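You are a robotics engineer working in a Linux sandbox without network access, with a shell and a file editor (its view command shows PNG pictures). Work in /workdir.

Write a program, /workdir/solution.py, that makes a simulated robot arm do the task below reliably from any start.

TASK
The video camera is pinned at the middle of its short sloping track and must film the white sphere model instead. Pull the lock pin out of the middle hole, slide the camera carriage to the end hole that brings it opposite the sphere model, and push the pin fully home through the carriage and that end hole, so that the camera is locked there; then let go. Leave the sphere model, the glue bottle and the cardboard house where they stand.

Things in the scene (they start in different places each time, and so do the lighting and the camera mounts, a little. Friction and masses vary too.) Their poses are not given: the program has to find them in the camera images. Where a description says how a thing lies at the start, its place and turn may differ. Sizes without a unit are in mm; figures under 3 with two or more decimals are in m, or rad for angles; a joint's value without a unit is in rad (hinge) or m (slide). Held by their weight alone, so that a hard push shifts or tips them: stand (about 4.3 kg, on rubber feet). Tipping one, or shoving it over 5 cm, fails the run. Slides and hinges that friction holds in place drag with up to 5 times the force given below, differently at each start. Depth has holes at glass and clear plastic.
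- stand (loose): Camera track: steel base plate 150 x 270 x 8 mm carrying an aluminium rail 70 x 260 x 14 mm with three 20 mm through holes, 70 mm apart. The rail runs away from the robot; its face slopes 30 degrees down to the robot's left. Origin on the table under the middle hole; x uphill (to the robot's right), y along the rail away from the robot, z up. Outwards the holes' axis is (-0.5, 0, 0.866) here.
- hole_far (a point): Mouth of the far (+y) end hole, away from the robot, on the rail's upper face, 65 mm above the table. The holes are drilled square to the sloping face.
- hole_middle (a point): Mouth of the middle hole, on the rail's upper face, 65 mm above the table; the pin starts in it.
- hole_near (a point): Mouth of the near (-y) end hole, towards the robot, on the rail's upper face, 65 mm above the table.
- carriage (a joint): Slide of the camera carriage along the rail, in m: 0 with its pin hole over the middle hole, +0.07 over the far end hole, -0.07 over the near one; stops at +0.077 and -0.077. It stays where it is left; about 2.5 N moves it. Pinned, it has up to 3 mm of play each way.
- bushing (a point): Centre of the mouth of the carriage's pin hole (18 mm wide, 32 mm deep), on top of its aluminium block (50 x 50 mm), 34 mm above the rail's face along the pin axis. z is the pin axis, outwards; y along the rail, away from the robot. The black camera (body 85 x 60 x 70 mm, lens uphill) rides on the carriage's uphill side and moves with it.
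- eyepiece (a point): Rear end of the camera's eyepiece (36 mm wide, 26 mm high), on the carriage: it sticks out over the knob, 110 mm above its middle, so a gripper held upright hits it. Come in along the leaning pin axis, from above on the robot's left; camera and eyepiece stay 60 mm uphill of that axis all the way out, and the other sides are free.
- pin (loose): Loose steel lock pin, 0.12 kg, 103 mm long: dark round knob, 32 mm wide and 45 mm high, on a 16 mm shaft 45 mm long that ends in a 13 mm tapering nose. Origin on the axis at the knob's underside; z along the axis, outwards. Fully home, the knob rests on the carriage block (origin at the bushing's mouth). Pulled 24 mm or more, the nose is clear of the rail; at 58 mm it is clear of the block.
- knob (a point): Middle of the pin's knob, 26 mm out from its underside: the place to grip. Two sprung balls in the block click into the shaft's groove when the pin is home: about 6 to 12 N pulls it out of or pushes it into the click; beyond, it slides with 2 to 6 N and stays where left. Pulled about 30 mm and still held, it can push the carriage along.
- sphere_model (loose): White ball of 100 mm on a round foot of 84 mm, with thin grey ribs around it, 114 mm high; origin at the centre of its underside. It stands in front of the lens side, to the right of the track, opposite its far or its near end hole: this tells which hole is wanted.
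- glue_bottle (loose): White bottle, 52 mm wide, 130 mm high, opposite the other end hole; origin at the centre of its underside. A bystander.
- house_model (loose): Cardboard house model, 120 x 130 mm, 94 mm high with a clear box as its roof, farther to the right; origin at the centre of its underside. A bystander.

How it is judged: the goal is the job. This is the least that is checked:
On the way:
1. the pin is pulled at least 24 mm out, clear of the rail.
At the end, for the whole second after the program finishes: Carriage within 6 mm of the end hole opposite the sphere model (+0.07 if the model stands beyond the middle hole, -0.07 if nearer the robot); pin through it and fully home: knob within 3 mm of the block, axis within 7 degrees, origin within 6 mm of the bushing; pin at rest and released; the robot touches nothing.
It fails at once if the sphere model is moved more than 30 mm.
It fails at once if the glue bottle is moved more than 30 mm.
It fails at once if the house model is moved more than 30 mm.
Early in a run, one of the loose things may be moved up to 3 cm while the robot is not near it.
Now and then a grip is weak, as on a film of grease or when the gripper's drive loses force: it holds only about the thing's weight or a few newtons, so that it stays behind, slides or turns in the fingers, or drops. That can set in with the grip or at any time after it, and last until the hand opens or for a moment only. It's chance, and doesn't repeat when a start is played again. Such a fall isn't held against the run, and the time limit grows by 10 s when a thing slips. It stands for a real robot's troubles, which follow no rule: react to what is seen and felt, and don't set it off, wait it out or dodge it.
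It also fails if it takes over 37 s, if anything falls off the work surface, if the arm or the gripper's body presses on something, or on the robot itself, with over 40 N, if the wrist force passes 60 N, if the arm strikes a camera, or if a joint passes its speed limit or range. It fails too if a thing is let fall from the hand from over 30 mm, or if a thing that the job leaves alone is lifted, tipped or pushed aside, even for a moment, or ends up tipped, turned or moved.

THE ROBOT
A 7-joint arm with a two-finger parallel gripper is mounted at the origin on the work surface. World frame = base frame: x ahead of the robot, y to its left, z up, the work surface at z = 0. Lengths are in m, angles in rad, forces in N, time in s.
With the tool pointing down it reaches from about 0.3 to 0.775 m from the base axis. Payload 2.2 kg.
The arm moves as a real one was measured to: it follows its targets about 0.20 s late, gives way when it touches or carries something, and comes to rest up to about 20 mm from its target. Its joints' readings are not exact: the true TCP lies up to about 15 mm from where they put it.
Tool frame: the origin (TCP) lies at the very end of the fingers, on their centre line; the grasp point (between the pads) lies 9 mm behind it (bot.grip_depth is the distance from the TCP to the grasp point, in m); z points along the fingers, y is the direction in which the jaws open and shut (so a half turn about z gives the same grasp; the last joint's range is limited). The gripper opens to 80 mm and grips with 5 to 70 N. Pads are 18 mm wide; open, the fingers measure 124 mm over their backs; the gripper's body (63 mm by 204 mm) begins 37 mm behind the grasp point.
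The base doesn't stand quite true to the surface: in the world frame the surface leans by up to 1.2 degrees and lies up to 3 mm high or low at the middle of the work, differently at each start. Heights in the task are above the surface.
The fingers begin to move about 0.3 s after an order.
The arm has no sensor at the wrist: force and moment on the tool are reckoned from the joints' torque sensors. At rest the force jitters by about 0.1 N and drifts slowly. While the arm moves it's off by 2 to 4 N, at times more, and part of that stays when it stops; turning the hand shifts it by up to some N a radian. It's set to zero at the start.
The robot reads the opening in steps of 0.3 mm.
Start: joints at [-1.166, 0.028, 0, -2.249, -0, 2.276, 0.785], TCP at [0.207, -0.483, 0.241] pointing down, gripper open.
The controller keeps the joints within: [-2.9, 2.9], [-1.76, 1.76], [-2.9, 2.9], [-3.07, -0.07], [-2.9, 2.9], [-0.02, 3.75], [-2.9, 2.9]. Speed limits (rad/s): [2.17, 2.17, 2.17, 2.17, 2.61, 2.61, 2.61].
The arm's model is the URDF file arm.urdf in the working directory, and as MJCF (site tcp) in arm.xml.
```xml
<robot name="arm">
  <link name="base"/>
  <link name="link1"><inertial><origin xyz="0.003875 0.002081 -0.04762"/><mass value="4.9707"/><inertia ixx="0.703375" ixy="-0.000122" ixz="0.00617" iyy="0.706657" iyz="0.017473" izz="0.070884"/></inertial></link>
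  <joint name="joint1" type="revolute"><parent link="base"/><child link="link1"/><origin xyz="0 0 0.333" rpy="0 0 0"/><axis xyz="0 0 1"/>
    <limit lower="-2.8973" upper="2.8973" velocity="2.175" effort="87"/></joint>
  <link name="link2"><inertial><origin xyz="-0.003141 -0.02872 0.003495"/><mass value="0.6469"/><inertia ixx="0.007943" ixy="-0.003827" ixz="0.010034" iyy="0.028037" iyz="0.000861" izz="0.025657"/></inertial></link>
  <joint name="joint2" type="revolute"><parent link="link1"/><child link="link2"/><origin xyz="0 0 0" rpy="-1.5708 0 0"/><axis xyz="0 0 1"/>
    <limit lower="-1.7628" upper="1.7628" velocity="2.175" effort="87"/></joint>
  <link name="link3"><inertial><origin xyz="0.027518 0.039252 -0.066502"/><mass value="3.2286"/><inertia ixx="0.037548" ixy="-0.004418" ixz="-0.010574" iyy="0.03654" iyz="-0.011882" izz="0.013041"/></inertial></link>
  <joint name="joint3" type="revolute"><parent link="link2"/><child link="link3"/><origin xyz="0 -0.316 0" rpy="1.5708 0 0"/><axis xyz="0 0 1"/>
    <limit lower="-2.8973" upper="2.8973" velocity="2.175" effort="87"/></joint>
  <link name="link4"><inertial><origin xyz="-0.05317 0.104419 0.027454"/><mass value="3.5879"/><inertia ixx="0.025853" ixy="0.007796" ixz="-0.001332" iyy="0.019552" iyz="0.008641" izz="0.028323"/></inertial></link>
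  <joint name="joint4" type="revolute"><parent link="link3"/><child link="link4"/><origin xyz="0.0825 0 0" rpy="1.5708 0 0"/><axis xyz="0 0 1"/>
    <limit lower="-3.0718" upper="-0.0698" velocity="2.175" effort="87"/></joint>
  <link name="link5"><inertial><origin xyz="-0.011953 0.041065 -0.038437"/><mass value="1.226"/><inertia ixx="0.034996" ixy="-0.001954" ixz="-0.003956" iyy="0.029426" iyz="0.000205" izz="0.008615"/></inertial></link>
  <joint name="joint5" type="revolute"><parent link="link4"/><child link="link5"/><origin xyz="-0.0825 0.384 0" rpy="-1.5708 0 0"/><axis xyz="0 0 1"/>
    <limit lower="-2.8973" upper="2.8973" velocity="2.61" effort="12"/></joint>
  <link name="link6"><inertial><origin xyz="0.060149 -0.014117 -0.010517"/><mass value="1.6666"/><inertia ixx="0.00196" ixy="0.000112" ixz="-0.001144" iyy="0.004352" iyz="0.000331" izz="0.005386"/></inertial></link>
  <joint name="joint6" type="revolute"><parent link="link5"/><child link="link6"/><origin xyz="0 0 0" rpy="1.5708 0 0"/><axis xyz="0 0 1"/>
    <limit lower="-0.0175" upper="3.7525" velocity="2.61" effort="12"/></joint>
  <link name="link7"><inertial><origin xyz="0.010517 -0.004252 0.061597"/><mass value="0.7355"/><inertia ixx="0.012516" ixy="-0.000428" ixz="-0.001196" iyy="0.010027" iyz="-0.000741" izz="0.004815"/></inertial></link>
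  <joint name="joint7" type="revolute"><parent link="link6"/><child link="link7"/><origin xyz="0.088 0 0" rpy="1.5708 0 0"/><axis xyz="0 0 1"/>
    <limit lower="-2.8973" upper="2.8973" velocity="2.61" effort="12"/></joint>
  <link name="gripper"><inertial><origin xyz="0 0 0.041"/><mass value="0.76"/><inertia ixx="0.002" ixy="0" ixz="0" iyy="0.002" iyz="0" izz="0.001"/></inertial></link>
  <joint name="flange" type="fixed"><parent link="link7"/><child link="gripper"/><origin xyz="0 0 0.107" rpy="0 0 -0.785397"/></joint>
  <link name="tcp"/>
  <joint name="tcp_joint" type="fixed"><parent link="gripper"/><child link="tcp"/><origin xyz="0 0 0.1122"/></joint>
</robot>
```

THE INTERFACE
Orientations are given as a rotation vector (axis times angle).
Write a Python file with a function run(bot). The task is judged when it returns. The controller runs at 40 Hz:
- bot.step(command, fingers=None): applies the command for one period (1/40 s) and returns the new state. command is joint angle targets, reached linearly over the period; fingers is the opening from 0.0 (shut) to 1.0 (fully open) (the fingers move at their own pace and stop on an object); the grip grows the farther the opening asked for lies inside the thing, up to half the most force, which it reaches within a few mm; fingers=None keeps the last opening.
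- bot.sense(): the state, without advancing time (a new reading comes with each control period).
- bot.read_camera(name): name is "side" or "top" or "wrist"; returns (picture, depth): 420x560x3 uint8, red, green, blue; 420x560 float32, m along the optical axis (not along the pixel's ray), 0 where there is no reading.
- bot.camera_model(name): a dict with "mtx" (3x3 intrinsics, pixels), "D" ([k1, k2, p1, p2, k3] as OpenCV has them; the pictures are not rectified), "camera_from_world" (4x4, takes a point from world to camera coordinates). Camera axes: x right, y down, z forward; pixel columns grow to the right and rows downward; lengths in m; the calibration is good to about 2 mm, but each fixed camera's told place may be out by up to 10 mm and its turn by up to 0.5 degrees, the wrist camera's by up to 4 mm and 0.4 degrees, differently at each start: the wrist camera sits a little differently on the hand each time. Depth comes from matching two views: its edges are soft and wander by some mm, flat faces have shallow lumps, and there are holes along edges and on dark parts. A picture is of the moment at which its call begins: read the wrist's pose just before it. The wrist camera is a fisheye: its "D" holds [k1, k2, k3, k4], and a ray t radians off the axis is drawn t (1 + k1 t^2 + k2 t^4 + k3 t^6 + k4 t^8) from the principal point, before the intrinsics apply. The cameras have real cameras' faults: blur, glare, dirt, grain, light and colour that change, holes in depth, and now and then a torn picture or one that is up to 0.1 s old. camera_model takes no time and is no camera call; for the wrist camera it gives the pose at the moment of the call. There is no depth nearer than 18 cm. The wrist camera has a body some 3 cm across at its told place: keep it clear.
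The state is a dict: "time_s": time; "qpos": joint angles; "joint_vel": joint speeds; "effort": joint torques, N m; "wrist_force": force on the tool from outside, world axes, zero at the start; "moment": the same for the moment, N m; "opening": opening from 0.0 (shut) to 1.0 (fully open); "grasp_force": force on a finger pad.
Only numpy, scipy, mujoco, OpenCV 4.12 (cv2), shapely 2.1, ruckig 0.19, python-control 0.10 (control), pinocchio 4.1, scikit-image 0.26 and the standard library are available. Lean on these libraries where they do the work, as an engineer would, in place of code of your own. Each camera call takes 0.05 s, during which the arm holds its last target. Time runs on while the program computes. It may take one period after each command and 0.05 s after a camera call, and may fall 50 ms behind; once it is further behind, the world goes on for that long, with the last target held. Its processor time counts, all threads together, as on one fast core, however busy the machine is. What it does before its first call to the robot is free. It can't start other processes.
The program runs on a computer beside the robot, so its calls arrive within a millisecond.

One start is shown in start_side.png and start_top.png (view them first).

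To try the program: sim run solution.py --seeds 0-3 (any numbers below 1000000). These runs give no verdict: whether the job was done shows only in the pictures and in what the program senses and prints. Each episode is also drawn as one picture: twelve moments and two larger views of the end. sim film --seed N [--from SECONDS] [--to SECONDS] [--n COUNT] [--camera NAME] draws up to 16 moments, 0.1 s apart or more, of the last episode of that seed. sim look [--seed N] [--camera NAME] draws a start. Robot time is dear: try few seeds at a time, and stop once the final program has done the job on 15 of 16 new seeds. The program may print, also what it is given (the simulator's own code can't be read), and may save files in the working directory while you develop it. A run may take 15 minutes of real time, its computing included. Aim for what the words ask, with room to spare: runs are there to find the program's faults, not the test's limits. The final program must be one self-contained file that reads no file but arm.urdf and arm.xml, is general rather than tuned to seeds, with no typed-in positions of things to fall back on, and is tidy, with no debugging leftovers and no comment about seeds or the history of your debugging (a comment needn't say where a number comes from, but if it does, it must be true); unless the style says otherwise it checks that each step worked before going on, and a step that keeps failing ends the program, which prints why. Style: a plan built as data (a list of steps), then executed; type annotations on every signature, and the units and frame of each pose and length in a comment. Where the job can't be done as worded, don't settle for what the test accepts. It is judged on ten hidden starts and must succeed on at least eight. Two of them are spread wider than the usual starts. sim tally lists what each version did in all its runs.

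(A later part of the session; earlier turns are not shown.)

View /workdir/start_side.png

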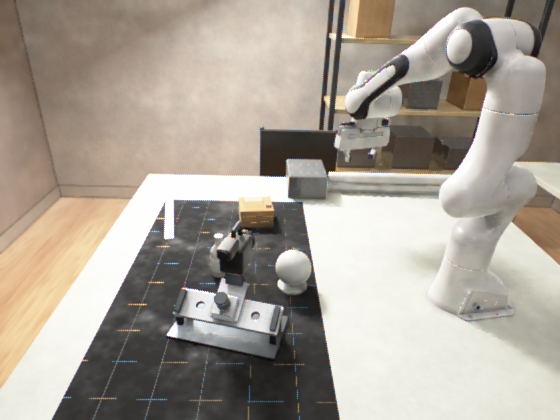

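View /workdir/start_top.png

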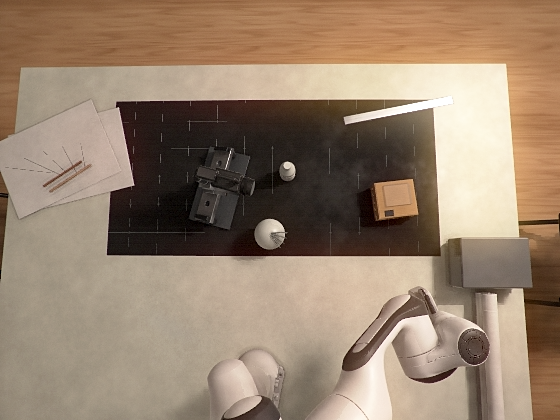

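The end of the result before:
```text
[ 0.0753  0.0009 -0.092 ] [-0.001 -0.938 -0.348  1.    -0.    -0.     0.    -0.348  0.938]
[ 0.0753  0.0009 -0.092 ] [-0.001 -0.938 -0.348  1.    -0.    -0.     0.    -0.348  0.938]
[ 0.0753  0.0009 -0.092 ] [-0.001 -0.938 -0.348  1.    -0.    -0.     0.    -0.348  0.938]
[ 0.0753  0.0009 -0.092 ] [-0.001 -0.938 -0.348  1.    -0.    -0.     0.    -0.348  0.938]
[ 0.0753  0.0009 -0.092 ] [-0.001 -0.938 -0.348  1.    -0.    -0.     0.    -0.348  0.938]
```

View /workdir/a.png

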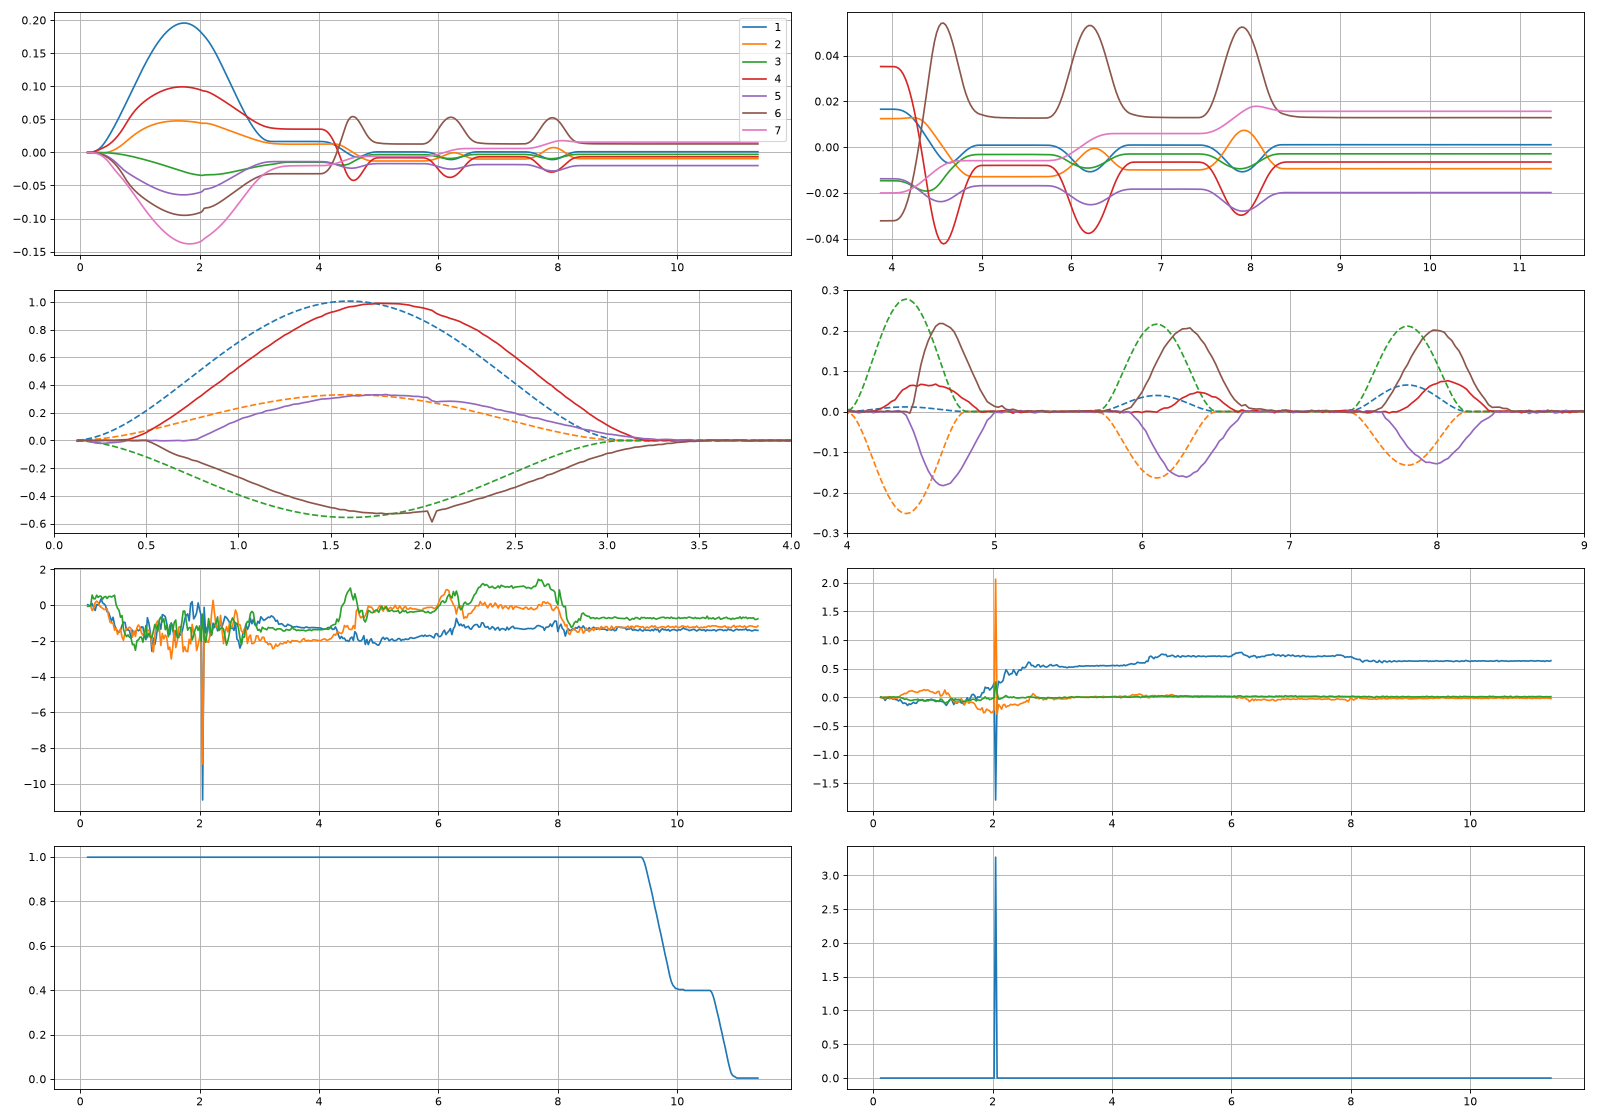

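```bash
cd /workdir; cat > solution.py <<'E'
"""Re-pin the video camera's carriage at the end hole opposite the sphere model.

The fixed cameras find the track and the sphere; the wrist camera then measures the track, the
carriage and the pin. From that a plan (a list of steps) is built and executed. The hand then lets
go and looks again: either the camera is locked at the wanted hole, or a new plan is made.

Units: m, rad, N, s. Frames:
  world  the robot's base: x ahead, y left, z up.
  stand  on the table under the middle hole: x uphill (level), y along the rail, z up.
  rail   at the mouth of the middle hole: x up the slope, y along the rail, z out along the pin.
  tool   at the fingertips (TCP): z along the fingers, y along the jaws, x to the wrist camera.
"""
from dataclasses import dataclass, replace
from typing import Any, Callable

import cv2
import mujoco
import numpy as np
import ruckig
from scipy.interpolate import BPoly
from scipy.optimize import least_squares
from scipy.spatial import cKDTree
from scipy.spatial.transform import Rotation

Array = np.ndarray

# The track.
RAIL_IN_STAND = Rotation.from_euler("y", -np.pi / 6).as_matrix()  # rail axes, stand frame
RAIL_ORIGIN = np.array([0.0, 0.0, 0.065])  # m, stand frame
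HOLE_PITCH = 0.070  # m, along rail y
BLOCK_TOP = 0.034  # m, rail z
KNOB_RADIUS = 0.016  # m
KNOB_HEIGHT = 0.045  # m, along rail z
# Boxes are (low corner, high corner); those that slide are given with the carriage at the middle.
RAIL_BOXES = np.array([  # m, rail frame: the rail and its two end stops
    [[-0.035, -0.130, -0.014], [0.035, 0.130, 0.0]],
    [[-0.030, -0.126, -0.014], [0.030, -0.112, 0.014]],
    [[-0.030, 0.112, -0.014], [0.030, 0.126, 0.014]]])
CARRIAGE_BOXES = np.array([  # m, rail frame: the carriage's plate and block
    [[-0.027, -0.035, 0.0], [0.075, 0.035, 0.011]],
    [[-0.025, -0.025, 0.0], [0.025, 0.025, BLOCK_TOP]]])
CAMERA_BOXES = np.array([  # m, stand frame, rough: the video camera's post, body and eyepiece
    [[0.042, -0.020, 0.100], [0.080, 0.020, 0.145]],
    [[0.025, -0.030, 0.142], [0.135, 0.030, 0.212]],
    [[-0.020, -0.026, 0.212], [0.100, 0.010, 0.240]]])
SPHERE_RADIUS = 0.050  # m
SPHERE_CENTRE_HEIGHT = 0.064  # m, above the table
WORK_AREA = np.array([[0.25, -0.50], [0.95, 0.60]])  # m, world x and y: low and high corner
ARM_KEEP_OUT = 0.17  # m, level distance from the arm within which points are taken for the arm

# The job.
GRIP_Z = 0.049  # m, rail z of the TCP with the pads on the middle of a knob that is home
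CLOSE_LOOK_Z = 0.125  # m, rail z of the TCP from which the block still has depth readings
LOOK_Z = 0.185  # m, rail z of the TCP from which a knob that is home has depth readings
TRANSIT_Z = 0.43  # m, world z towards which the TCP arches on its way over the scene
TRANSIT_RADIUS = 0.55  # m, from the base axis, of the top of that arch
PULL = 0.031  # m, along rail z: nose clear of the rail, shaft still in the block
SLIDE_LAG = 0.0015  # m, along rail y: how far the carriage trails the pin that pushes it
OVERTRAVEL = 0.022  # m, along rail z: seats the pin even if the pads slide down the knob
LOCKED_TRAVEL = 0.005  # m, along rail y: most a locked carriage may appear off its hole
LOCKED_LIFT = 0.002  # m, along rail z: most a pin that is home may appear lifted
MAX_ATTEMPTS = 4

# The arm.
DT = 0.025  # s, control period
MAX_OPENING = 0.080  # m, between the pads
ELBOW = 3  # index of the elbow joint, which is straight near -0.47 rad
ELBOW_EASY = -1.0  # rad, the straightest elbow planned for
ELBOW_LIMIT = -0.62  # rad, the straightest elbow ever asked for
LEANS = np.radians([0.0, 2.5, 5.0, 7.5, 10.0])  # rad, hand off the pin axis, clear of the eyepiece
LEAD = 0.13  # s, velocity feed-forward against the arm's lag
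GAIN_P = 1.2  # rad of extra command per rad of joint error
GAIN_I = 5.0  # 1/s
YIELD_RATE = 0.002  # m/s per N, on the axes that give way
YIELD_DEADBAND = 3.0  # N, about the error of the force reading


class StepFailed(Exception):
    """A step did not have the effect it should have."""


@dataclass(frozen=True)
class Pose:
    """A frame placed in the world."""
    p: Array  # m, origin, world frame
    R: Array  # axes as columns, world frame

    def to_world(self, points: Array) -> Array:
        """Points (m) from this frame to the world frame."""
        return points @ self.R.T + self.p

    def to_local(self, points: Array) -> Array:
        """Points (m) from the world frame to this frame."""
        return (points - self.p) @ self.R


@dataclass(frozen=True)
class Track:
    """What has been measured of the track."""
    rail: Pose  # the rail frame in the world
    travel: float = 0.0  # m, rail y of the carriage's pin hole
    lift: float = 0.0  # m, along rail z, of the pin from home

    def hand_pose(self, tcp: Array, lean: float) -> Pose:
        """World tool pose at `tcp` (m, rail frame), `lean` (rad) more upright than the pin.

        The jaws open along the rail and the wrist camera is on the free, downhill side.
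        """
        turn = Rotation.from_euler("y", np.pi + lean).as_matrix()
        return Pose(self.rail.to_world(np.asarray(tcp)), self.rail.R @ turn)


# ---------------------------------------------------------------------------------- perception

def read_cloud(bot: Any, camera: str, stride: int) -> Array:
    """Points (m, world frame) from every `stride`-th row and column of one depth picture."""
    model = bot.camera_model(camera)
    depth = bot.read_camera(camera)[1]
    rows, cols = (index * stride for index in np.nonzero(depth[::stride, ::stride] > 0))
    if not len(rows):
        return np.empty((0, 3))
    undistort = cv2.fisheye.undistortPoints if camera == "wrist" else cv2.undistortPoints
    pixels = np.c_[cols, rows].astype(float)[:, None]
    rays = undistort(pixels, np.asarray(model["mtx"]), np.asarray(model["D"]))[:, 0]
    mount = np.linalg.inv(model["camera_from_world"])
    points = np.c_[rays, np.ones(len(rays))] * depth[rows, cols, None]  # m, camera frame
    return Pose(mount[:3, 3], mount[:3, :3]).to_world(points)


def thin(points: Array, cell: float) -> Array:
    """One of the points (m, any frame) from each cube of side `cell` (m)."""
    keys = np.floor(points / cell).astype(np.int64) @ np.array([1, 1 << 16, 1 << 32])
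    return points[np.unique(keys, return_index=True)[1]]


def grid(*axes: Any) -> Array:
    """Every combination of the axes' values, one to a row."""
    return np.stack(np.meshgrid(*axes), axis=-1).reshape(-1, len(axes))


def things_on_table(points: Array) -> Array:
    """Of `points` (m, world frame), those standing on the work area, with z as height above it."""
    points = points[np.all((points[:, :2] > WORK_AREA[0]) & (points[:, :2] < WORK_AREA[1]), axis=1)]
    basis = np.c_[points[:, :2], np.ones(len(points))]
    height = points[:, 2]
    for band in (0.04, 0.015, 0.007):  # m, about the plane fitted so far
        table = np.abs(height) < band
        height = points[:, 2] - basis @ np.linalg.lstsq(basis[table], points[table, 2])[0]
    return np.c_[points[:, :2], height][(height > 0.035) & (height < 0.28)]


def box_distance(points: Array, boxes: Array) -> Array:
    """Signed distance (m) from points to the union of boxes (both in m, in one frame)."""
    nearest = np.full(points.shape[:-1], np.inf)
    for low, high in boxes:
        x, y, z = (np.maximum(low[i] - points[..., i], points[..., i] - high[i]) for i in range(3))
        outside = np.sqrt(np.maximum(x, 0) ** 2 + np.maximum(y, 0) ** 2 + np.maximum(z, 0) ** 2)
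        nearest = np.minimum(nearest, outside + np.minimum(np.maximum(np.maximum(x, y), z), 0))
    return nearest


def mechanism_distance(points: Array, travel: float, lift: float) -> Array:
    """Signed distance (m) from points (m, rail frame) to rail, carriage and knob (see Track)."""
    riding = points - [0.0, travel, 0.0]
    radial = np.hypot(riding[..., 0], riding[..., 1]) - KNOB_RADIUS
    axial = np.abs(riding[..., 2] - BLOCK_TOP - lift - KNOB_HEIGHT / 2) - KNOB_HEIGHT / 2
    boxes = np.minimum(box_distance(points, RAIL_BOXES), box_distance(riding, CARRIAGE_BOXES))
    return np.minimum(boxes, np.maximum(radial, axial))


def outline_distance(points: Array, travel: float, lift: float) -> Array:
    """As mechanism_distance (m, rail frame), with the video camera's rough shape added."""
    riding = points @ RAIL_IN_STAND.T + RAIL_ORIGIN - [0.0, travel, 0.0]  # m, stand frame
    return np.minimum(mechanism_distance(points, travel, lift), box_distance(riding, CAMERA_BOXES))


def support(distance: Array, tolerance: float) -> Array:
    """Soft count, along the last axis, of the distances (m) within `tolerance` (m)."""
    return np.maximum(1 - (distance / tolerance) ** 2, 0).sum(axis=-1)


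def search_track(points: Array, guess: Track, shifts: Array, yaws: Array) -> Track:
    """The guess, shifted (m, world) and turned (rad, about z) to best fit points (m, world)."""
    candidates = []
    for yaw in yaws:
        rail = Pose(guess.rail.p, Rotation.from_euler("z", yaw).as_matrix() @ guess.rail.R)
        local = rail.to_local(points)[None] - (shifts @ rail.R)[:, None]
        score = support(outline_distance(local, guess.travel, guess.lift), 0.015)
        candidates.append((score.max(), Pose(rail.p + shifts[score.argmax()], rail.R)))
    return replace(guess, rail=max(candidates, key=lambda candidate: candidate[0])[1])


def find_track(things: Array) -> Track:
    """Rough pose of the track among `things` (m, world frame); its camera is the tallest thing."""
    tall = things[things[:, 2] > 0.16]
    if len(tall) < 30:
        raise StepFailed("the video camera is not in sight")
    crowd = cKDTree(tall).query_ball_point(tall, 0.07, return_length=True)
    centre = tall[crowd.argmax(), :2]  # m, world x and y
    near = things[np.linalg.norm(things[:, :2] - centre, axis=1) < 0.20]
    wide, fine = np.linspace(-0.1, 0.1, 11), np.linspace(-0.018, 0.018, 7)  # m, world x and y
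    track = Track(Pose(np.r_[centre, 0.0] + RAIL_ORIGIN, RAIL_IN_STAND))
    running_away = np.radians(np.arange(-150, -29, 12))  # rad, yaws with rail y away from the robot
    track = search_track(thin(near, 0.022), track, grid(wide, wide, [0.0]), running_away)
    track = search_track(thin(near, 0.012), track, grid(fine, fine, [0.0]),
                         np.radians(np.arange(-12, 13, 3)))
    if support(box_distance(track.rail.to_local(near), RAIL_BOXES), 0.015) < 150:
        raise StepFailed("the rail is not in sight")
    return track


def find_wanted_hole(things: Array, track: Track) -> float:
    """Rail y (m) of the end hole opposite the sphere among `things` (m, world frame)."""
    stand = Pose(track.rail.p - RAIL_ORIGIN, track.rail.R @ RAIL_IN_STAND.T)
    apart = outline_distance(track.rail.to_local(things), track.travel, track.lift) > 0.02
    points = stand.to_local(thin(things[apart & (things[:, 2] > 0.05)], 0.008))  # m, stand frame
    centres = grid(np.arange(0.10, 0.42, 0.01), np.arange(-0.22, 0.225, 0.01),
                   [SPHERE_CENTRE_HEIGHT])  # m, stand frame: the lens side of the track
    offset = points[None] - centres[:, None]
    level = np.hypot(offset[..., 0], offset[..., 1])
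    on_ball = np.abs(np.hypot(level, offset[..., 2]) - SPHERE_RADIUS) < 0.011
    score = on_ball.sum(axis=1) - (~on_ball & (level < 1.6 * SPHERE_RADIUS)).sum(axis=1)
    side = np.sign(centres[score.argmax(), 1])
    rival = score[centres[:, 1] * side < 0.02].max()
    if score.max() < max(60, 1.4 * rival):
        raise StepFailed("cannot tell which hole the sphere model stands opposite")
    return float(side * HOLE_PITCH)


def fit_track(points: Array, guess: Track, scale: float) -> Track:
    """Fit rail pose, travel and lift to points (m, world frame) with noise of about `scale` (m)."""
    local = guess.rail.to_local(points)
    local = local[np.abs(mechanism_distance(local, guess.travel, guess.lift)) < 5 * scale]
    if len(local) < 200:
        raise StepFailed("the wrist camera does not see the track")

    def residuals(x: Array) -> Array:
        """Misfits (m) for changes x: shift (m), turn (rad) in the rail frame; travel, lift (m)."""
        moved = (local - x[:3]) @ Rotation.from_rotvec(x[3:6]).as_matrix()
        return np.r_[mechanism_distance(moved, guess.travel + x[6], guess.lift + x[7]), 0.05 * x]

    x = least_squares(residuals, np.zeros(8), loss="cauchy", f_scale=scale, ftol=1e-3, max_nfev=15,
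                      x_scale=[0.01] * 3 + [0.1] * 3 + [0.01] * 2).x
    rail = Pose(guess.rail.to_world(x[:3]), guess.rail.R @ Rotation.from_rotvec(x[3:6]).as_matrix())
    return Track(rail, guess.travel + x[6], guess.lift + x[7])


def search_carriage(points: Array, track: Track) -> Track:
    """The track with the travel and lift that best fit points (m, world frame)."""
    local = track.rail.to_local(points)
    local = local[(np.abs(local[:, 0]) < 0.035) & (local[:, 2] > 0.02)]
    travel = max(np.arange(-0.08, 0.081, 0.004),  # m, rail y
                 key=lambda y: support(mechanism_distance(local, y, track.lift), 0.006))
    lift = max(np.arange(0.0, 0.056, 0.002),  # m, along rail z
               key=lambda z: support(mechanism_distance(local, travel, z), 0.004))
    return Track(track.rail, travel, lift)


def measure_track(cloud: Array, guess: Track, with_pin: bool) -> Track:
    """The track in a wrist cloud (m, world frame); unless `with_pin`, the guess's lift is kept."""
    offset = cloud - guess.rail.p
    local = guess.rail.to_local(cloud)
    near = (np.abs(local[:, 0]) < 0.15) & (np.abs(local[:, 1]) < 0.19) & (np.abs(offset[:, 2]) < 0.2)
    if near.sum() < 500:
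        raise StepFailed("the wrist camera has no depth around the track")
    table_z = np.percentile(cloud[near, 2], 10)  # m, world frame
    points = thin(cloud[near & (cloud[:, 2] > table_z + 0.03)], 0.0025)
    span = np.linspace(-0.048, 0.048, 9)  # m, world x and y
    rise = table_z + RAIL_ORIGIN[2] - guess.rail.p[2]  # m, world z
    track = search_track(thin(points, 0.014), guess, grid(span, span, [rise]),
                         np.radians([-12, -6, 0, 6, 12]))
    track = fit_track(thin(points, 0.005), track, 0.004)
    if with_pin:
        track = search_carriage(points, track)
    track = fit_track(points, fit_track(thin(points, 0.004), track, 0.002), 0.001)
    local = track.rail.to_local(points)
    on_face = (np.abs(local[:, 0]) < 0.035) & (np.abs(local[:, 2]) < 0.003)
    over_rail = (np.abs(local[:, 0]) < 0.03) & (np.abs(local[:, 1]) < 0.13) & (local[:, 2] > -0.01)
    misfit = np.abs(mechanism_distance(local[over_rail], track.travel, track.lift))
    if on_face.sum() < 300 or np.mean(misfit < 0.003) < 0.8:
        raise StepFailed("what the wrist camera sees does not match the track")
    if not with_pin:
        return replace(track, lift=guess.lift)
    on_axis = np.hypot(local[:, 0], local[:, 1] - track.travel) < 0.8 * KNOB_RADIUS
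    lifts = local[on_axis, 2] - BLOCK_TOP - KNOB_HEIGHT  # m, along rail z
    lifts = lifts[np.abs(lifts - track.lift) < 0.004]
    if len(lifts) < 10:
        raise StepFailed("the knob is not to be seen on the carriage")
    return replace(track, lift=float(np.median(lifts)))


def retried(sense: Callable[[], Any], tries: int = 3) -> Any:
    """The first result of `sense` that passes its own checks."""
    for _ in range(tries - 1):
        try:
            return sense()
        except StepFailed as fault:
            print(f"looking again: {fault}")
    return sense()


# -------------------------------------------------------------------------------------- motion

def profile(length: float, speed: float, accel: float) -> ruckig.Trajectory:
    """Rest-to-rest motion over `length` (m or rad) within `speed` (per s) and `accel` (per s^2)."""
    request, trajectory = ruckig.InputParameter(1), ruckig.Trajectory(1)
    request.current_position, request.target_position = [0.0], [length]
    request.max_velocity, request.max_acceleration, request.max_jerk = [speed], [accel], [8 * accel]
    ruckig.Ruckig(1).calculate(request, trajectory)
    return trajectory


class Kinematics:
    """Forward and inverse kinematics of the TCP."""

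    def __init__(self) -> None:
        self.model = mujoco.MjModel.from_xml_path("arm.xml")
        self.data = mujoco.MjData(self.model)
        self.low = self.model.jnt_range[:, 0] + 0.15  # rad
        self.high = self.model.jnt_range[:, 1] - 0.15  # rad
        self.high[ELBOW] = ELBOW_LIMIT

    def forward(self, q: Array) -> Pose:
        """World tool pose at joint angles `q` (rad)."""
        self.data.qpos[:] = q
        mujoco.mj_kinematics(self.model, self.data)
        site = self.data.site("tcp")
        return Pose(site.xpos.copy(), site.xmat.reshape(3, 3).copy())

    def inverse(self, goal: Pose, q: Array, rounds: int, ease: float = 0.0) -> Array:
        """Joint angles (rad) near `q` for a world tool pose.

        With `ease` > 0 the spare freedom is used to keep the elbow bent and the arm untwisted.
        """
        jacobian = np.zeros((6, 7))
        for _ in range(rounds):
            tool = self.forward(q)
            mujoco.mj_comPos(self.model, self.data)
            mujoco.mj_jacSite(self.model, self.data, jacobian[:3], jacobian[3:],
                              self.model.site("tcp").id)
            error = np.r_[goal.p - tool.p, Rotation.from_matrix(goal.R @ tool.R.T).as_rotvec()]
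            step = jacobian.T @ np.linalg.solve(jacobian @ jacobian.T + 1e-4 * np.eye(6), error)
            if ease:
                spare = np.linalg.svd(jacobian)[2][-1]
                step -= ease * spare * (spare[ELBOW] + 0.5 * q[2] * spare[2])
            q = np.clip(q + step / max(1.0, np.abs(step).max() / 0.2), self.low, self.high)
        return q

    def posture(self, goal: Pose, q: Array) -> Array:
        """An easy posture (rad) for a world tool pose that may be far from `q` (rad)."""
        return self.inverse(goal, q, rounds=45, ease=0.6)


class Arm:
    """The robot, with an outer joint loop that takes out its lag, friction and sag."""

    def __init__(self, bot: Any) -> None:
        self.kinematics = Kinematics()
        self.bot = bot
        self.state = bot.sense()
        self.reference = np.array(self.state["qpos"])  # rad, where the joints should be
        self.integral = np.zeros(7)  # rad
        self.force_zero = np.zeros(3)  # N, world frame

    def tool(self) -> Pose:
        """World tool pose according to the joint readings."""
        return self.kinematics.forward(self.state["qpos"])

    def aim(self) -> Pose:
        """World tool pose that the arm is being held to."""
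        return self.kinematics.forward(self.reference)

    def force(self) -> Array:
        """Force on the tool (N, world frame) since the last zeroing."""
        return self.state["wrist_force"] - self.force_zero

    def gap(self) -> float:
        """Distance (m) between the pads."""
        return self.state["opening"] * MAX_OPENING

    def follow(self, q: Array, fingers: float | None = None) -> None:
        """Track joint angles `q` (rad) for one period."""
        error = self.reference - self.state["qpos"]
        self.integral = np.clip(self.integral + GAIN_I * DT * error, -0.15, 0.15)
        command = q + LEAD * (q - self.reference) / DT + GAIN_P * error + self.integral
        self.reference = q
        self.state = self.bot.step(command, fingers)

    def servo(self, goal: Pose, fingers: float | None = None) -> None:
        """Track a world tool pose for one period."""
        step = self.kinematics.inverse(goal, self.reference, rounds=2) - self.reference  # rad
        self.follow(self.reference + step / max(1.0, np.abs(step).max() / (1.2 * DT)), fingers)

    def settle(self) -> None:
        """Hold still until the arm has been at rest for longer than a picture can be old."""
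        resting = 0
        for _ in range(round(0.8 / DT)):
            self.follow(self.reference)
            resting = resting + 1 if np.abs(self.state["joint_vel"]).max() < 0.02 else 0
            if resting >= 5:
                return

    def arch_to(self, goal: Pose) -> None:
        """Swing to a world tool pose in an arch that clears everything on the table."""
        overhead = [self.reference]
        for end in (self.aim(), goal):
            level = end.p[:2] * min(1.0, TRANSIT_RADIUS / np.linalg.norm(end.p[:2]))  # m, world
            overhead.append(self.kinematics.posture(Pose(np.r_[level, TRANSIT_Z], end.R),
                                                    overhead[-1]))
        corners = [*overhead, overhead[-1], self.kinematics.posture(goal, overhead[-1])]
        curve = BPoly(np.array(corners)[:, None], [0.0, 1.0])
        knots = np.linspace(0.0, 1.0, 400)
        arc = np.r_[0.0, np.linalg.norm(np.diff(curve(knots), axis=0), axis=1).cumsum()]  # rad
        timing = profile(arc[-1], speed=1.3, accel=2.2)
        for t in np.arange(DT, timing.duration + DT, DT):
            self.follow(curve(np.interp(timing.at_time(t)[0][0], arc, knots)), fingers=1.0)


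# ---------------------------------------------------------------------------------------- plan

@dataclass(frozen=True)
class Step:
    """One step of a plan: `action` is the Job method that carries it out and checks it."""
    name: str
    action: Callable[["Job", "Step"], None]
    tcp: tuple[float, float, float] = (0.0, 0.0, 0.0)  # m, rail frame: goal of the empty hand
    shift: tuple[float, float, float] = (0.0, 0.0, 0.0)  # m, rail axes: motion of the held pin
    speed: float = 0.0  # m/s
    force: float = 0.0  # N, the resistance at which the motion stops


def plan_repin(track: Track, hole: float) -> list[Step]:
    """Steps that take the pin from where it was seen to home in the hole at rail y `hole` (m)."""
    lift = max(track.lift, 0.0)  # m, along rail z
    way = hole - track.travel  # m, along rail y
    steps = [
        Step("line up with the pin", Job.reach, tcp=(0.0, track.travel, CLOSE_LOOK_Z + lift),
             speed=0.15, force=15.0),
        Step("check the track's pose", Job.look_at_rail),
        Step("straddle the knob", Job.reach, tcp=(0.0, track.travel, GRIP_Z + lift),
             speed=0.09, force=12.0),
        Step("grip the knob", Job.grip),
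    ]
    if abs(way) > LOCKED_TRAVEL or lift > PULL / 2:
        steps += [
            Step("pull the pin", Job.carry, shift=(0.0, 0.0, PULL - lift), speed=0.04, force=28.0),
            Step("slide the carriage", Job.carry, shift=(0.0, way + np.sign(way) * SLIDE_LAG, 0.0),
                 speed=0.05, force=22.0),
        ]
        lift = PULL
    return steps + [Step("push the pin home", Job.seat, shift=(0.0, 0.0, -lift),
                         speed=0.035, force=25.0)]


def plan_inspect(tcp: Array, lift: float) -> list[Step]:
    """Steps that let go at `tcp` (m, rail frame) and view a pin at most `lift` (m) out of home."""
    clear_z = max(tcp[2], BLOCK_TOP + KNOB_HEIGHT + lift + 0.015)  # m, rail z
    return [
        Step("let go", Job.release),
        Step("back off the knob", Job.reach, tcp=(tcp[0], tcp[1], clear_z), speed=0.12, force=20.0),
        Step("go to the viewpoint", Job.reach, tcp=(0.0, 0.0, LOOK_Z + lift),
             speed=0.18, force=20.0),
        Step("measure carriage and pin", Job.look_at_pin),
    ]


class Job:
    """Executes plans on the arm and keeps what is known of the track."""

    def __init__(self, bot: Any) -> None:
        self.arm = Arm(bot)
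        self.track, self.hole = retried(self.survey)  # hole: m, rail y
        self.lean = self.choose_lean()  # rad, see Track.hand_pose
        self.most_lift = 0.0  # m, along rail z: the farthest out the pin may now be

    def execute(self, plan: list[Step]) -> None:
        """Carry out the steps in order; the first that fails its check raises StepFailed."""
        for step in plan:
            try:
                step.action(self, step)
            except StepFailed as fault:
                raise StepFailed(f"{step.name}: {fault}") from None

    def survey(self) -> tuple[Track, float]:
        """The track, roughly, and the wanted hole's rail y (m), from the fixed cameras."""
        things = np.vstack([things_on_table(read_cloud(self.arm.bot, camera, stride))
                            for camera, stride in (("top", 1), ("side", 2))])
        arm_line = np.linspace([0.0, 0.0], self.arm.tool().p[:2], 12)  # m, world x and y
        things = thin(things[cKDTree(arm_line).query(things[:, :2])[0] > ARM_KEEP_OUT], 0.006)
        track = find_track(things)
        return track, find_wanted_hole(things, track)

    def choose_lean(self) -> float:
        """The least lean (rad) of the hand that keeps the job's farthest poses in easy reach."""
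        farthest = np.array([[0.0, 0.0, LOOK_Z], [0.0, self.hole, GRIP_Z + PULL]])  # m, rail frame
        for lean in LEANS:
            poses = [self.track.hand_pose(tcp, lean) for tcp in farthest]
            if all(self.arm.kinematics.posture(pose, self.arm.reference)[ELBOW] < ELBOW_EASY
                   for pose in poses):
                break
        return lean

    def tcp(self) -> Array:
        """Position of the TCP (m, rail frame)."""
        return self.track.rail.to_local(self.arm.tool().p)

    def locked(self) -> bool:
        """Whether the pin was last seen home in the wanted hole."""
        return abs(self.track.travel - self.hole) < LOCKED_TRAVEL and self.track.lift < LOCKED_LIFT

    def holds_knob(self) -> bool:
        """Whether the pads press on something as wide as the knob."""
        return abs(self.arm.gap() - 2 * KNOB_RADIUS) < 0.004 and self.arm.state["grasp_force"] > 1.0

    def give_way(self, soft: Array) -> Array:
        """One period's retreat (m, world frame) from the force on the rail axes flagged `soft`."""
        force = self.arm.force() @ self.track.rail.R
        excess = force - np.clip(force, -YIELD_DEADBAND, YIELD_DEADBAND)
        return self.track.rail.R @ (YIELD_RATE * DT * excess * soft)

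    def relax(self, fingers: float | None = None) -> None:
        """Give way in every direction for one period."""
        aim = self.arm.aim()
        self.arm.servo(Pose(aim.p + self.give_way(np.ones(3)), aim.R), fingers)

    def move(self, goal: Pose, step: Step, holding: bool) -> bool:
        """Go straight to a world tool pose; False if the step's force is met first.

        The motion slows as the resistance grows. While `holding`, the hand gives way sideways, so
        that the mechanism guides it, and the grip is watched.
        """
        start = self.arm.aim()
        way = goal.p - start.p  # m, world frame
        heading = way / max(np.linalg.norm(way), 1e-6)
        turn = Rotation.from_matrix(goal.R @ start.R.T).as_rotvec()  # rad, world frame
        length = max(np.linalg.norm(way), 0.25 * np.linalg.norm(turn), 1e-4)  # m
        timing = profile(length, step.speed, accel=0.45)
        soft = holding * (np.abs(heading @ self.track.rail.R) < 0.5)
        given = np.zeros(3)  # m, world frame
        t, loose = 0.0, 0
        while t < timing.duration:
            resistance = -self.arm.force() @ heading  # N
            if resistance > step.force or np.linalg.norm(self.arm.force()) > step.force + 10.0:
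                return False
            loose = loose + 1 if holding and not self.holds_knob() else 0
            if loose > 3:
                raise StepFailed("the knob slipped from the fingers")
            t += DT * np.clip((step.force - resistance) / (0.5 * step.force), 0.25, 1.0)
            share = timing.at_time(t)[0][0] / length
            given += self.give_way(soft)
            self.arm.servo(Pose(start.p + share * way + given,
                                Rotation.from_rotvec(share * turn).as_matrix() @ start.R))
        for _ in range(round(0.6 / DT)):
            if -self.arm.force() @ heading > step.force:
                return False
            if abs((self.arm.aim().p - self.arm.tool().p) @ heading) < 0.0007:
                break
            self.arm.follow(self.arm.reference)
        return True

    def look(self, with_pin: bool) -> None:
        """Measure the track with the wrist camera."""
        self.arm.settle()
        self.track = retried(
            lambda: measure_track(read_cloud(self.arm.bot, "wrist", 1), self.track, with_pin))
        self.most_lift = max(self.track.lift, 0.0)

    def check_arrival(self, tcp: Array, tolerance: float) -> None:
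        """Fail unless the TCP is within `tolerance` (m) of `tcp` (m, rail frame)."""
        miss = np.linalg.norm(self.tcp() - tcp)  # m
        if miss > tolerance:
            raise StepFailed(f"the hand stopped {1000 * miss:.0f} mm from its goal")

    # The actions that steps can name.

    def swing(self, step: Step) -> None:
        """Cross the table to the step's goal."""
        self.arm.arch_to(self.track.hand_pose(step.tcp, self.lean))
        self.check_arrival(step.tcp, 0.04)

    def look_at_pin(self, step: Step) -> None:
        """Measure rail, carriage and pin."""
        self.look(with_pin=True)

    def look_at_rail(self, step: Step) -> None:
        """Measure the rail from too near for depth on the knob; it must not have moved."""
        before = self.tcp()
        self.look(with_pin=False)
        if np.linalg.norm(self.tcp() - before) > 0.012:
            raise StepFailed("the track has moved")

    def reach(self, step: Step) -> None:
        """Move the empty hand to the step's goal."""
        self.arm.force_zero = self.arm.state["wrist_force"]
        if not self.move(self.track.hand_pose(step.tcp, self.lean), step, holding=False):
            raise StepFailed("the hand ran into something")
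        self.check_arrival(step.tcp, 0.01)

    def grip(self, step: Step) -> None:
        """Close on the knob, letting it centre the hand."""
        self.arm.follow(self.arm.reference, fingers=0.0)
        for _ in range(round(0.3 / DT)):  # the fingers have not begun to move yet
            self.arm.follow(self.arm.reference)
        self.arm.force_zero = self.arm.state["wrist_force"]
        held = 0
        for _ in range(round(1.3 / DT)):
            self.relax()
            held = held + 1 if self.holds_knob() else 0
            if held >= 8:
                return
        raise StepFailed(f"the fingers closed to {1000 * self.arm.gap():.0f} mm without the knob")

    def move_pin(self, shift: Array, step: Step) -> tuple[bool, Array]:
        """Move the held pin by `shift` (m, rail axes): whether unhindered, and the way left (m)."""
        start, aim = self.tcp(), self.arm.aim()
        try:
            free = self.move(Pose(aim.p + self.track.rail.R @ shift, aim.R), step, holding=True)
        finally:
            made = self.tcp() - start  # m, rail axes
            self.track = replace(self.track, travel=self.track.travel + made[1])
            self.most_lift += max(made[2], 0.0)
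        return free, shift - made

    def carry(self, step: Step) -> None:
        """Move the held pin by the step's shift."""
        free, left = self.move_pin(np.array(step.shift), step)
        if not free or np.linalg.norm(left) > 0.01:
            raise StepFailed(f"held back {1000 * np.linalg.norm(left):.0f} mm from the goal")

    def seat(self, step: Step) -> None:
        """Push the pin in until it stops, which must not be short of the step's shift."""
        free, left = self.move_pin(np.array(step.shift) - [0.0, 0.0, OVERTRAVEL], step)
        short = -left[2] - OVERTRAVEL  # m, along rail z
        if free:
            raise StepFailed("the pin met no stop")
        if short > 0.004:
            raise StepFailed(f"the pin stopped {1000 * short:.0f} mm short of home")
        self.most_lift = max(-short, 0.0)

    def release(self, step: Step) -> None:
        """Take the load off the pin and open the fingers."""
        for _ in range(round(1.5 / DT)):
            self.relax(fingers=1.0)
            if self.arm.gap() > 0.75 * MAX_OPENING and np.linalg.norm(self.arm.force()) < 10.0:
                return
        raise StepFailed("the hand does not come free")


def repin(job: Job) -> None:
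    """Plan, act and inspect until the camera is seen locked at the wanted hole."""
    job.execute([Step("cross to the track", Job.swing, tcp=(0.0, 0.0, LOOK_Z + 0.01)),
                 Step("measure carriage and pin", Job.look_at_pin)])
    for attempt in range(1, MAX_ATTEMPTS + 1):
        reason = "the pin is not seen home in the wanted hole"
        try:
            job.execute(plan_repin(job.track, job.hole))
        except StepFailed as fault:
            reason = str(fault)
        job.execute(plan_inspect(job.tcp(), job.most_lift))
        if job.locked():
            return
        print(f"attempt {attempt} failed: {reason}")
    raise StepFailed(f"{MAX_ATTEMPTS} attempts failed, the last with: {reason}")


def run(bot: Any) -> None:
    """Do the job and print how it ended."""
    try:
        job = Job(bot)
        repin(job)
    except StepFailed as fault:
        print(f"giving up: {fault}")
    else:
        print(f"locked: carriage at {1000 * job.track.travel:+.1f} mm, "
              f"knob {1000 * job.track.lift:.1f} mm off the block")
E
cat > off.py <<'E'
import pickle,glob,time,numpy as np, solution as S
class B:
    def __init__(s,d): s.d=d; s.q=np.array([-1.166,.028,0,-2.249,0,2.276,.785]); s.L=[]
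    def camera_model(s,n): return s.d[n][0]
    def read_camera(s,n): return s.d[n][1:3]
    def sense(s): return dict(qpos=s.q)
np.set_printoptions(precision=4,suppress=True,linewidth=150)
hand=np.vstack([S.grid([-.01,.01],[-.062,-.04,.04,.062],[0,-.02,-.04]),S.grid([-.032,.032],np.linspace(-.102,.102,15),np.linspace(-.046,-.112,8)),S.grid([-.045,.045],[-.02,0,.02],np.linspace(-.112,-.25,14)),[[.09,0,-.08]]])
for f in sorted(glob.glob("data/[eg]*")):
    d=pickle.load(open(f,"rb")); b=B(d); t=time.process_time(); j=S.Job(b); T=j.track
    yaw=lambda T:np.degrees(np.arctan2(T.rail.R[1,1],T.rail.R[0,1])).round(2)
    print(f,T.rail.p,yaw(T),j.hole,np.degrees(j.lean),time.process_time()-t)
    L=[]; j.arm.follow=lambda q,fingers:L.append(q); j.arm.arch_to(T.hand_pose((0,0,.195),j.lean)); L=np.array(L); K=j.arm.kinematics
    cl=[S.outline_distance(T.rail.to_local(K.forward(q).to_world(hand)),0,0).min() for q in L]
    print("  T",len(L)/40,"vmax",abs(np.diff(L,axis=0)).max()*40,"acc",abs(np.diff(L,2,axis=0)).max()*1600,"clear",min(cl),cl[-1],L[-1],K.posture(T.hand_pose((0,j.hole,.08),j.lean),L[-1]),S.box_distance(T.rail.to_local(T.hand_pose((0,0,.049),j.lean).to_world(hand))@S.RAIL_IN_STAND.T+S.RAIL_ORIGIN,S.CAMERA_BOXES).min())
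    for i,w in enumerate(d.get("w",[])[:8]):
        d["wrist"]=w; t=time.process_time()
        try: M=S.measure_track(S.read_cloud(b,"wrist",1),T,i<6); print("   ",i,M.rail.p,yaw(M),M.rail.R[:,2],round(M.travel,4),round(M.lift,4),round(time.process_time()-t,2))
        except S.StepFailed as e: print("   ",i,e)
E
OMP_NUM_THREADS=1 OPENBLAS_NUM_THREADS=1 python3 off.py
```

```text
data/e1799215840.415.pkl [0.5679 0.2693 0.065 ] 3.0 -0.07 0.0 0.4253075190000001
  T 2.975 vmax 1.0835826875676458 acc 4.4542726682907485 clear 0.06991891238804386 0.07024891902470388 [ 0.7538  0.686  -0.071  -1.2834 -0.3688  1.6349 -0.0596] [ 0.745   0.5224 -0.0742 -1.8206 -0.4188  1.9853  0.0772] 0.021528856829700276
    0 [0.576  0.2628 0.0753] 5.15 [-0.0524  0.4997  0.8646] -0.0004 0.0006 0.1
    1 [0.5761 0.2627 0.0753] 5.1 [-0.0525  0.4998  0.8646] 0.0003 0.0006 0.1
    2 [0.5757 0.2637 0.0753] 5.12 [-0.0519  0.5004  0.8642] -0.0001 0.0006 0.1
    3 [0.5758 0.2639 0.0752] 5.07 [-0.0531  0.5005  0.8641] -0.0005 0.0005 0.1
    4 [0.5752 0.2649 0.075 ] 5.27 [-0.0535  0.5019  0.8633] -0.0005 0.0008 0.1
    5 [0.575  0.2648 0.075 ] 5.23 [-0.0533  0.5023  0.8631] -0.0002 0.0005 0.11
    6 [0.5738 0.2655 0.0748] 5.38 [-0.0533  0.5045  0.8618] 0.0004 0.0 0.08
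    7 [0.574  0.2656 0.0748] 5.41 [-0.0533  0.5032  0.8625] 0.0001 0.0 0.08
data/e1799215840.892.pkl [0.5567 0.0264 0.065 ] -6.0 -0.07 0.0 0.39480153099999993
  T 2.65 vmax 1.0670818116229142 acc 6.726113372970222 clear 0.07024891902467058 0.07024891902467058 [ 0.4074  0.3266 -0.0511 -1.8603 -0.4749  1.8984 -0.1024] [ 0.35    0.2663 -0.0567 -2.2397 -0.5854  2.1975  0.0359] 0.02152885682970025
    0 [0.5652 0.028  0.0767] -7.47 [0.0282 0.4983 0.8666] 0.0008 -0.0001 0.11
    1 [0.5651 0.028  0.0766] -7.5 [0.0287 0.5004 0.8653] 0.0004 0.0002 0.12
    2 [0.5649 0.0289 0.076 ] -7.24 [0.0284 0.497  0.8673] -0.0001 0.0002 0.11
    3 [0.5648 0.029  0.076 ] -7.33 [0.0285 0.4987 0.8663] 0.0004 0.0001 0.11
    4 [0.5643 0.0298 0.0754] -7.26 [0.0293 0.4991 0.866 ] 0.0001 -0.0001 0.1
    5 [0.5642 0.0298 0.0754] -7.31 [0.0283 0.4992 0.8661] 0.0002 -0.0002 0.1
    6 [0.564  0.0305 0.0749] -7.17 [0.0291 0.4993 0.866 ] 0.0004 0.0 0.08
    7 [0.564  0.0305 0.0749] -7.12 [0.0289 0.5003 0.8654] 0.0 0.0 0.09
data/e1799215843.609.pkl [0.6505 0.1112 0.065 ] -24.0 0.07 10.0 0.35505422
  T 2.9 vmax 1.0404666841518662 acc 2.4993095606825833 clear 0.06787689647037366 0.06952717928939693 [ 0.3844  0.8479 -0.0497 -0.9833 -0.2119  1.5842  0.0096] [ 0.269   1.0142 -0.0604 -0.9486 -0.2278  1.7419 -0.0711] 0.0005200881171090709
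    0 [0.6507 0.1045 0.0815] -24.96 [0.183  0.4519 0.8731] -0.0006 -0.0002 0.1
    1 [0.6507 0.1045 0.0815] -24.99 [0.1817 0.4506 0.874 ] -0.0003 0.0 0.12
    2 [0.6504 0.1054 0.0811] -24.91 [0.1833 0.454  0.8719] -0.0008 -0.0002 0.11
    3 [0.6504 0.1055 0.0811] -24.85 [0.1829 0.4526 0.8727] -0.0003 -0.0001 0.1
    4 [0.6503 0.1058 0.0807] -24.88 [0.1833 0.4542 0.8718] 0.0002 -0.0001 0.11
    5 [0.65   0.1058 0.0809] -24.89 [0.1839 0.4554 0.8711] 0.0002 -0.0004 0.11
    6 the wrist camera does not see the track
    7 the wrist camera does not see the track
data/g1799215260.310.pkl [0.6268 0.0714 0.065 ] -27.0 -0.07 0.0 0.3336742629999998
  T 2.9 vmax 0.9926073202923291 acc 2.818650820978874 clear 0.06924839592459978 0.07024891902468036 [ 0.3848  0.8469 -0.0692 -0.9994 -0.3059  1.4611  0.0405] [ 0.4001  0.6102 -0.0656 -1.6621 -0.3287  1.8623  0.1857] 0.021528856829700276
data/g1799215260.428.pkl [0.5679 0.2693 0.065 ] 3.0 -0.07 0.0 0.34044804699999975
  T 2.975 vmax 1.0835826875676458 acc 4.4542726682907485 clear 0.06991891238804386 0.07024891902470388 [ 0.7538  0.686  -0.071  -1.2834 -0.3688  1.6349 -0.0596] [ 0.745   0.5224 -0.0742 -1.8206 -0.4188  1.9853  0.0772] 0.021528856829700276
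```

```bash
cd /workdir; python3 - <<'E'
s=open("solution.py").read()
def r(a,b):
    global s
    assert s.count(a)==1,a
    s=s.replace(a,b)
r("[[-0.020, -0.026, 0.212], [0.100","[[-0.015, -0.026, 0.212], [0.100")
r("ELBOW_EASY = -1.0 ","ELBOW_EASY = -0.9 ")
r("""LEANS = np.radians([0.0, 2.5, 5.0, 7.5, 10.0])  # rad, hand off the pin axis, clear of the eyepiece
""","""GRIP_LEAN = np.radians(10.0)  # rad, most the hand may lean towards the eyepiece at the knob
FREE_LEAN = np.radians(20.0)  # rad, the same with the fingertips above a knob that is home
LEAN_PIVOT = 0.025  # m, behind the TCP: the point of a leaning hand that stays on the pin axis
""")
r("""        return Pose(self.rail.to_world(np.asarray(tcp)), self.rail.R @ turn)
""","""        downhill = np.array([-LEAN_PIVOT * np.sin(lean), 0.0, 0.0])  # m, rail axes
        return Pose(self.rail.to_world(tcp + downhill), self.rail.R @ turn)
""")
r("""        self.lean = self.choose_lean()  # rad, see Track.hand_pose
""","""        self.grip_lean = max(self.least_lean((0.0, y, GRIP_Z + PULL))  # rad, see Track.hand_pose
                             for y in (0.0, self.hole))
""")
a=s.index("    def choose_lean");b=s.index("    def tcp(self)")
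s=s[:a]+'''    def least_lean(self, tcp: Array) -> float:
        """The least lean (rad) of the hand that brings `tcp` (m, rail frame) into easy reach."""
        most = FREE_LEAN if tcp[2] > BLOCK_TOP + KNOB_HEIGHT + 0.01 else GRIP_LEAN
        q = self.arm.reference
        for lean in np.linspace(0.0, most, 6):
            q = self.arm.kinematics.posture(self.track.hand_pose(tcp, lean), q)
            if q[ELBOW] < ELBOW_EASY:
                break
        return lean

    def hand_goal(self, tcp: Array) -> Pose:
        """World tool pose for `tcp` (m, rail frame), leaning as much as reach demands."""
        return self.track.hand_pose(tcp, max(self.grip_lean, self.least_lean(tcp)))

'''+s[b:]
r("self.arm.arch_to(self.track.hand_pose(step.tcp, self.lean))","self.arm.arch_to(self.hand_goal(step.tcp))")
r("self.move(self.track.hand_pose(step.tcp, self.lean), step","self.move(self.hand_goal(step.tcp), step")
r("self.check_arrival(step.tcp, 0.01)","self.check_arrival(step.tcp, 0.015)")
open("solution.py","w").write(s)
E
cat > tail.py <<'E'

_run=run
def run(bot):
    import pickle,time
    np.set_printoptions(precision=1,suppress=True,linewidth=170)
    L=dict(log=[],ev=[],cam=[]); J=[]
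    class W:
        sense=staticmethod(bot.sense); camera_model=staticmethod(bot.camera_model)
        def step(s,c,f=None):
            st=bot.step(c,f)
            if J: L["log"].append((c,st,J[0].arm.reference,J[0].arm.force_zero))
            return st
        def read_camera(s,n):
            m=bot.camera_model(n); r=bot.read_camera(n); L["cam"].append((n,m,*r)); return r
    ex=Job.execute
    def execute(j,plan):
        if not J: J.append(j); print("hole",j.hole,"lean",np.degrees(j.grip_lean),j.track.rail.p*1000,np.degrees(np.arctan2(j.track.rail.R[1,1],j.track.rail.R[0,1])).round(1))
        for s in plan:
            n=len(L["log"])
            try: ex(j,[s])
            finally:
                T=j.track; st=j.arm.state; F=np.array([(x[1]["wrist_force"]-x[3])@T.rail.R for x in L["log"][n:]] or [np.zeros(3)]); pk=F[abs(F).argmax(0),range(3)]
                print(f"{st['time_s']:5.2f} {s.name[:18]:18} tcp{j.tcp()*1000} Fpk{pk} F{F[-1]} gap{j.arm.gap()*1000:.1f} g{st['grasp_force']:.0f} s{T.travel*1000:.1f} h{T.lift*1000:.1f} q4 {st['qpos'][3]:.2f}")
                im=(bot.camera_model("wrist"),bot.read_camera("wrist")[0]) if s.action in (Job.grip,Job.carry,Job.seat) else None
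                L["ev"].append((st["time_s"],s.name,T.rail.p,T.rail.R,im))
    Job.execute=execute
    try: _run(W())
    finally:
        f=f"data/r{time.time():.3f}.pkl"; pickle.dump(L,open(f,"wb")); print(f)
E
cat solution.py tail.py > dbg.py; sim run dbg.py --seeds 1-3
```

```text
seed 1: ran (6.67 s, 0.15 s of it while the program computed)
  peaks (forces smoothed over 0.04 s; joint_speed as a share of its limit): {'wrist_N': 32.43, 'joint_speed': 0.92}
  printed:
    hole -0.07 lean 0.0 [562.2 267.5  65. ] 6.0
     3.20 cross to the track tcp[  5.    9.1 229.1] Fpk[-15.6  -8.5   9.4] F[-2.2  2.3  6.7] gap79.9 g0 s0.0 h0.0 q4 -1.31
     4.00 measure carriage a tcp[-57.7 -72.3 232.3] Fpk[-16.1 -16.1  14.2] F[-14.9 -13.2   8.3] gap79.9 g0 s-0.6 h0.5 q4 -1.41
     4.17 line up with the p tcp[ 37.6  22.3 113.6] Fpk[ 16.6  19.9 -18.4] F[ 16.6  19.9 -18.4] gap79.9 g0 s-0.6 h0.5 q4 -1.41
     4.47 let go             tcp[-42.4 -49.5 248.3] Fpk[ 19.3  21.9 -26.9] F[5.1 5.8 2.4] gap79.9 g0 s-0.6 h0.5 q4 -1.34
     5.38 back off the knob  tcp[54.2 29.4 87.8] Fpk[-45.1  20.3 -21.4] F[-45.1   5.4  11.7] gap79.9 g0 s-0.6 h0.5 q4 -1.52
    giving up: back off the knob: the hand ran into something
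    data/r1799216667.293.pkl
seed 2: ran (7.39 s, 0.17 s of it while the program computed)
  peaks (forces smoothed over 0.04 s; joint_speed as a share of its limit): {'wrist_N': 14.24, 'joint_speed': 0.81}
  printed:
    hole 0.07 lean 10.0 [651.4 111.6  65. ] -24.0
     3.17 cross to the track tcp[ 12.2  23.2 185.5] Fpk[-4.9 -6.9  4. ] F[ 2.   1.9 -0.9] gap79.9 g0 s0.0 h0.0 q4 -0.97
     3.97 measure carriage a tcp[-22.9  -1.4 187.6] Fpk[ 4.6 -5.2  2.8] F[ 0.5  0.5 -0.2] gap79.9 g0 s-0.2 h-0.0 q4 -0.99
     5.49 line up with the p tcp[ 13.9  13.7 115.7] Fpk[ -9.2 -11.8   4.3] F[-0.5 -0.7  0.3] gap79.9 g0 s-0.2 h-0.0 q4 -1.31
     5.52 let go             tcp[ 26.2  25.4 110.1] Fpk[ 1.4  1.2 -1. ] F[ 1.4  1.2 -1. ] gap79.9 g0 s-0.2 h-0.0 q4 -1.31
     6.09 back off the knob  tcp[39.2 39.  95.9] Fpk[-39.4 -14.9  28.7] F[-39.4  -4.5  28.7] gap79.9 g0 s-0.2 h-0.0 q4 -1.31
    giving up: back off the knob: the hand ran into something
    data/r1799216667.518.pkl
seed 3: ran (6.64 s, 0.17 s of it while the program computed)
  peaks (forces smoothed over 0.04 s; joint_speed as a share of its limit): {'wrist_N': 18.78, 'joint_speed': 0.92}
  printed:
    hole -0.07 lean 0.0 [557.2  26.5  65. ] -6.0
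     2.92 cross to the track tcp[-13.5  -3.2 227.1] Fpk[  6.5  -4.2 -11.6] F[-1.6 -1.7  2.8] gap79.9 g0 s0.0 h0.0 q4 -1.84
     3.72 measure carriage a tcp[ -4.5 -14.6 194.9] Fpk[  8.9  -8.2 -10.7] F[-2.4 -3.9  1.1] gap79.9 g0 s-0.4 h-0.0 q4 -1.87
     4.97 line up with the p tcp[58.  21.9 99.9] Fpk[-31.4  10.9  14.6] F[-31.4   6.9  14.6] gap79.9 g0 s-0.4 h-0.0 q4 -1.96
     5.19 let go             tcp[  7.    1.3 108.9] Fpk[ 20.9   9.8 -12.5] F[ 4.9  6.1 -5.2] gap79.9 g0 s-0.4 h-0.0 q4 -1.96
     5.34 back off the knob  tcp[-76.8 -44.9 169. ] Fpk[-15.4 -13.1  10.2] F[-15.4 -13.1  10.1] gap79.9 g0 s-0.4 h-0.0 q4 -1.95
    giving up: back off the knob: the hand ran into something
    data/r1799216667.381.pkl
seed 1 drawn, picture: /workdir/pics/film_8_1.png
seed 2 drawn, picture: /workdir/pics/film_8_2.png
seed 3 drawn, picture: /workdir/pics/film_8_3.png
3 run
```

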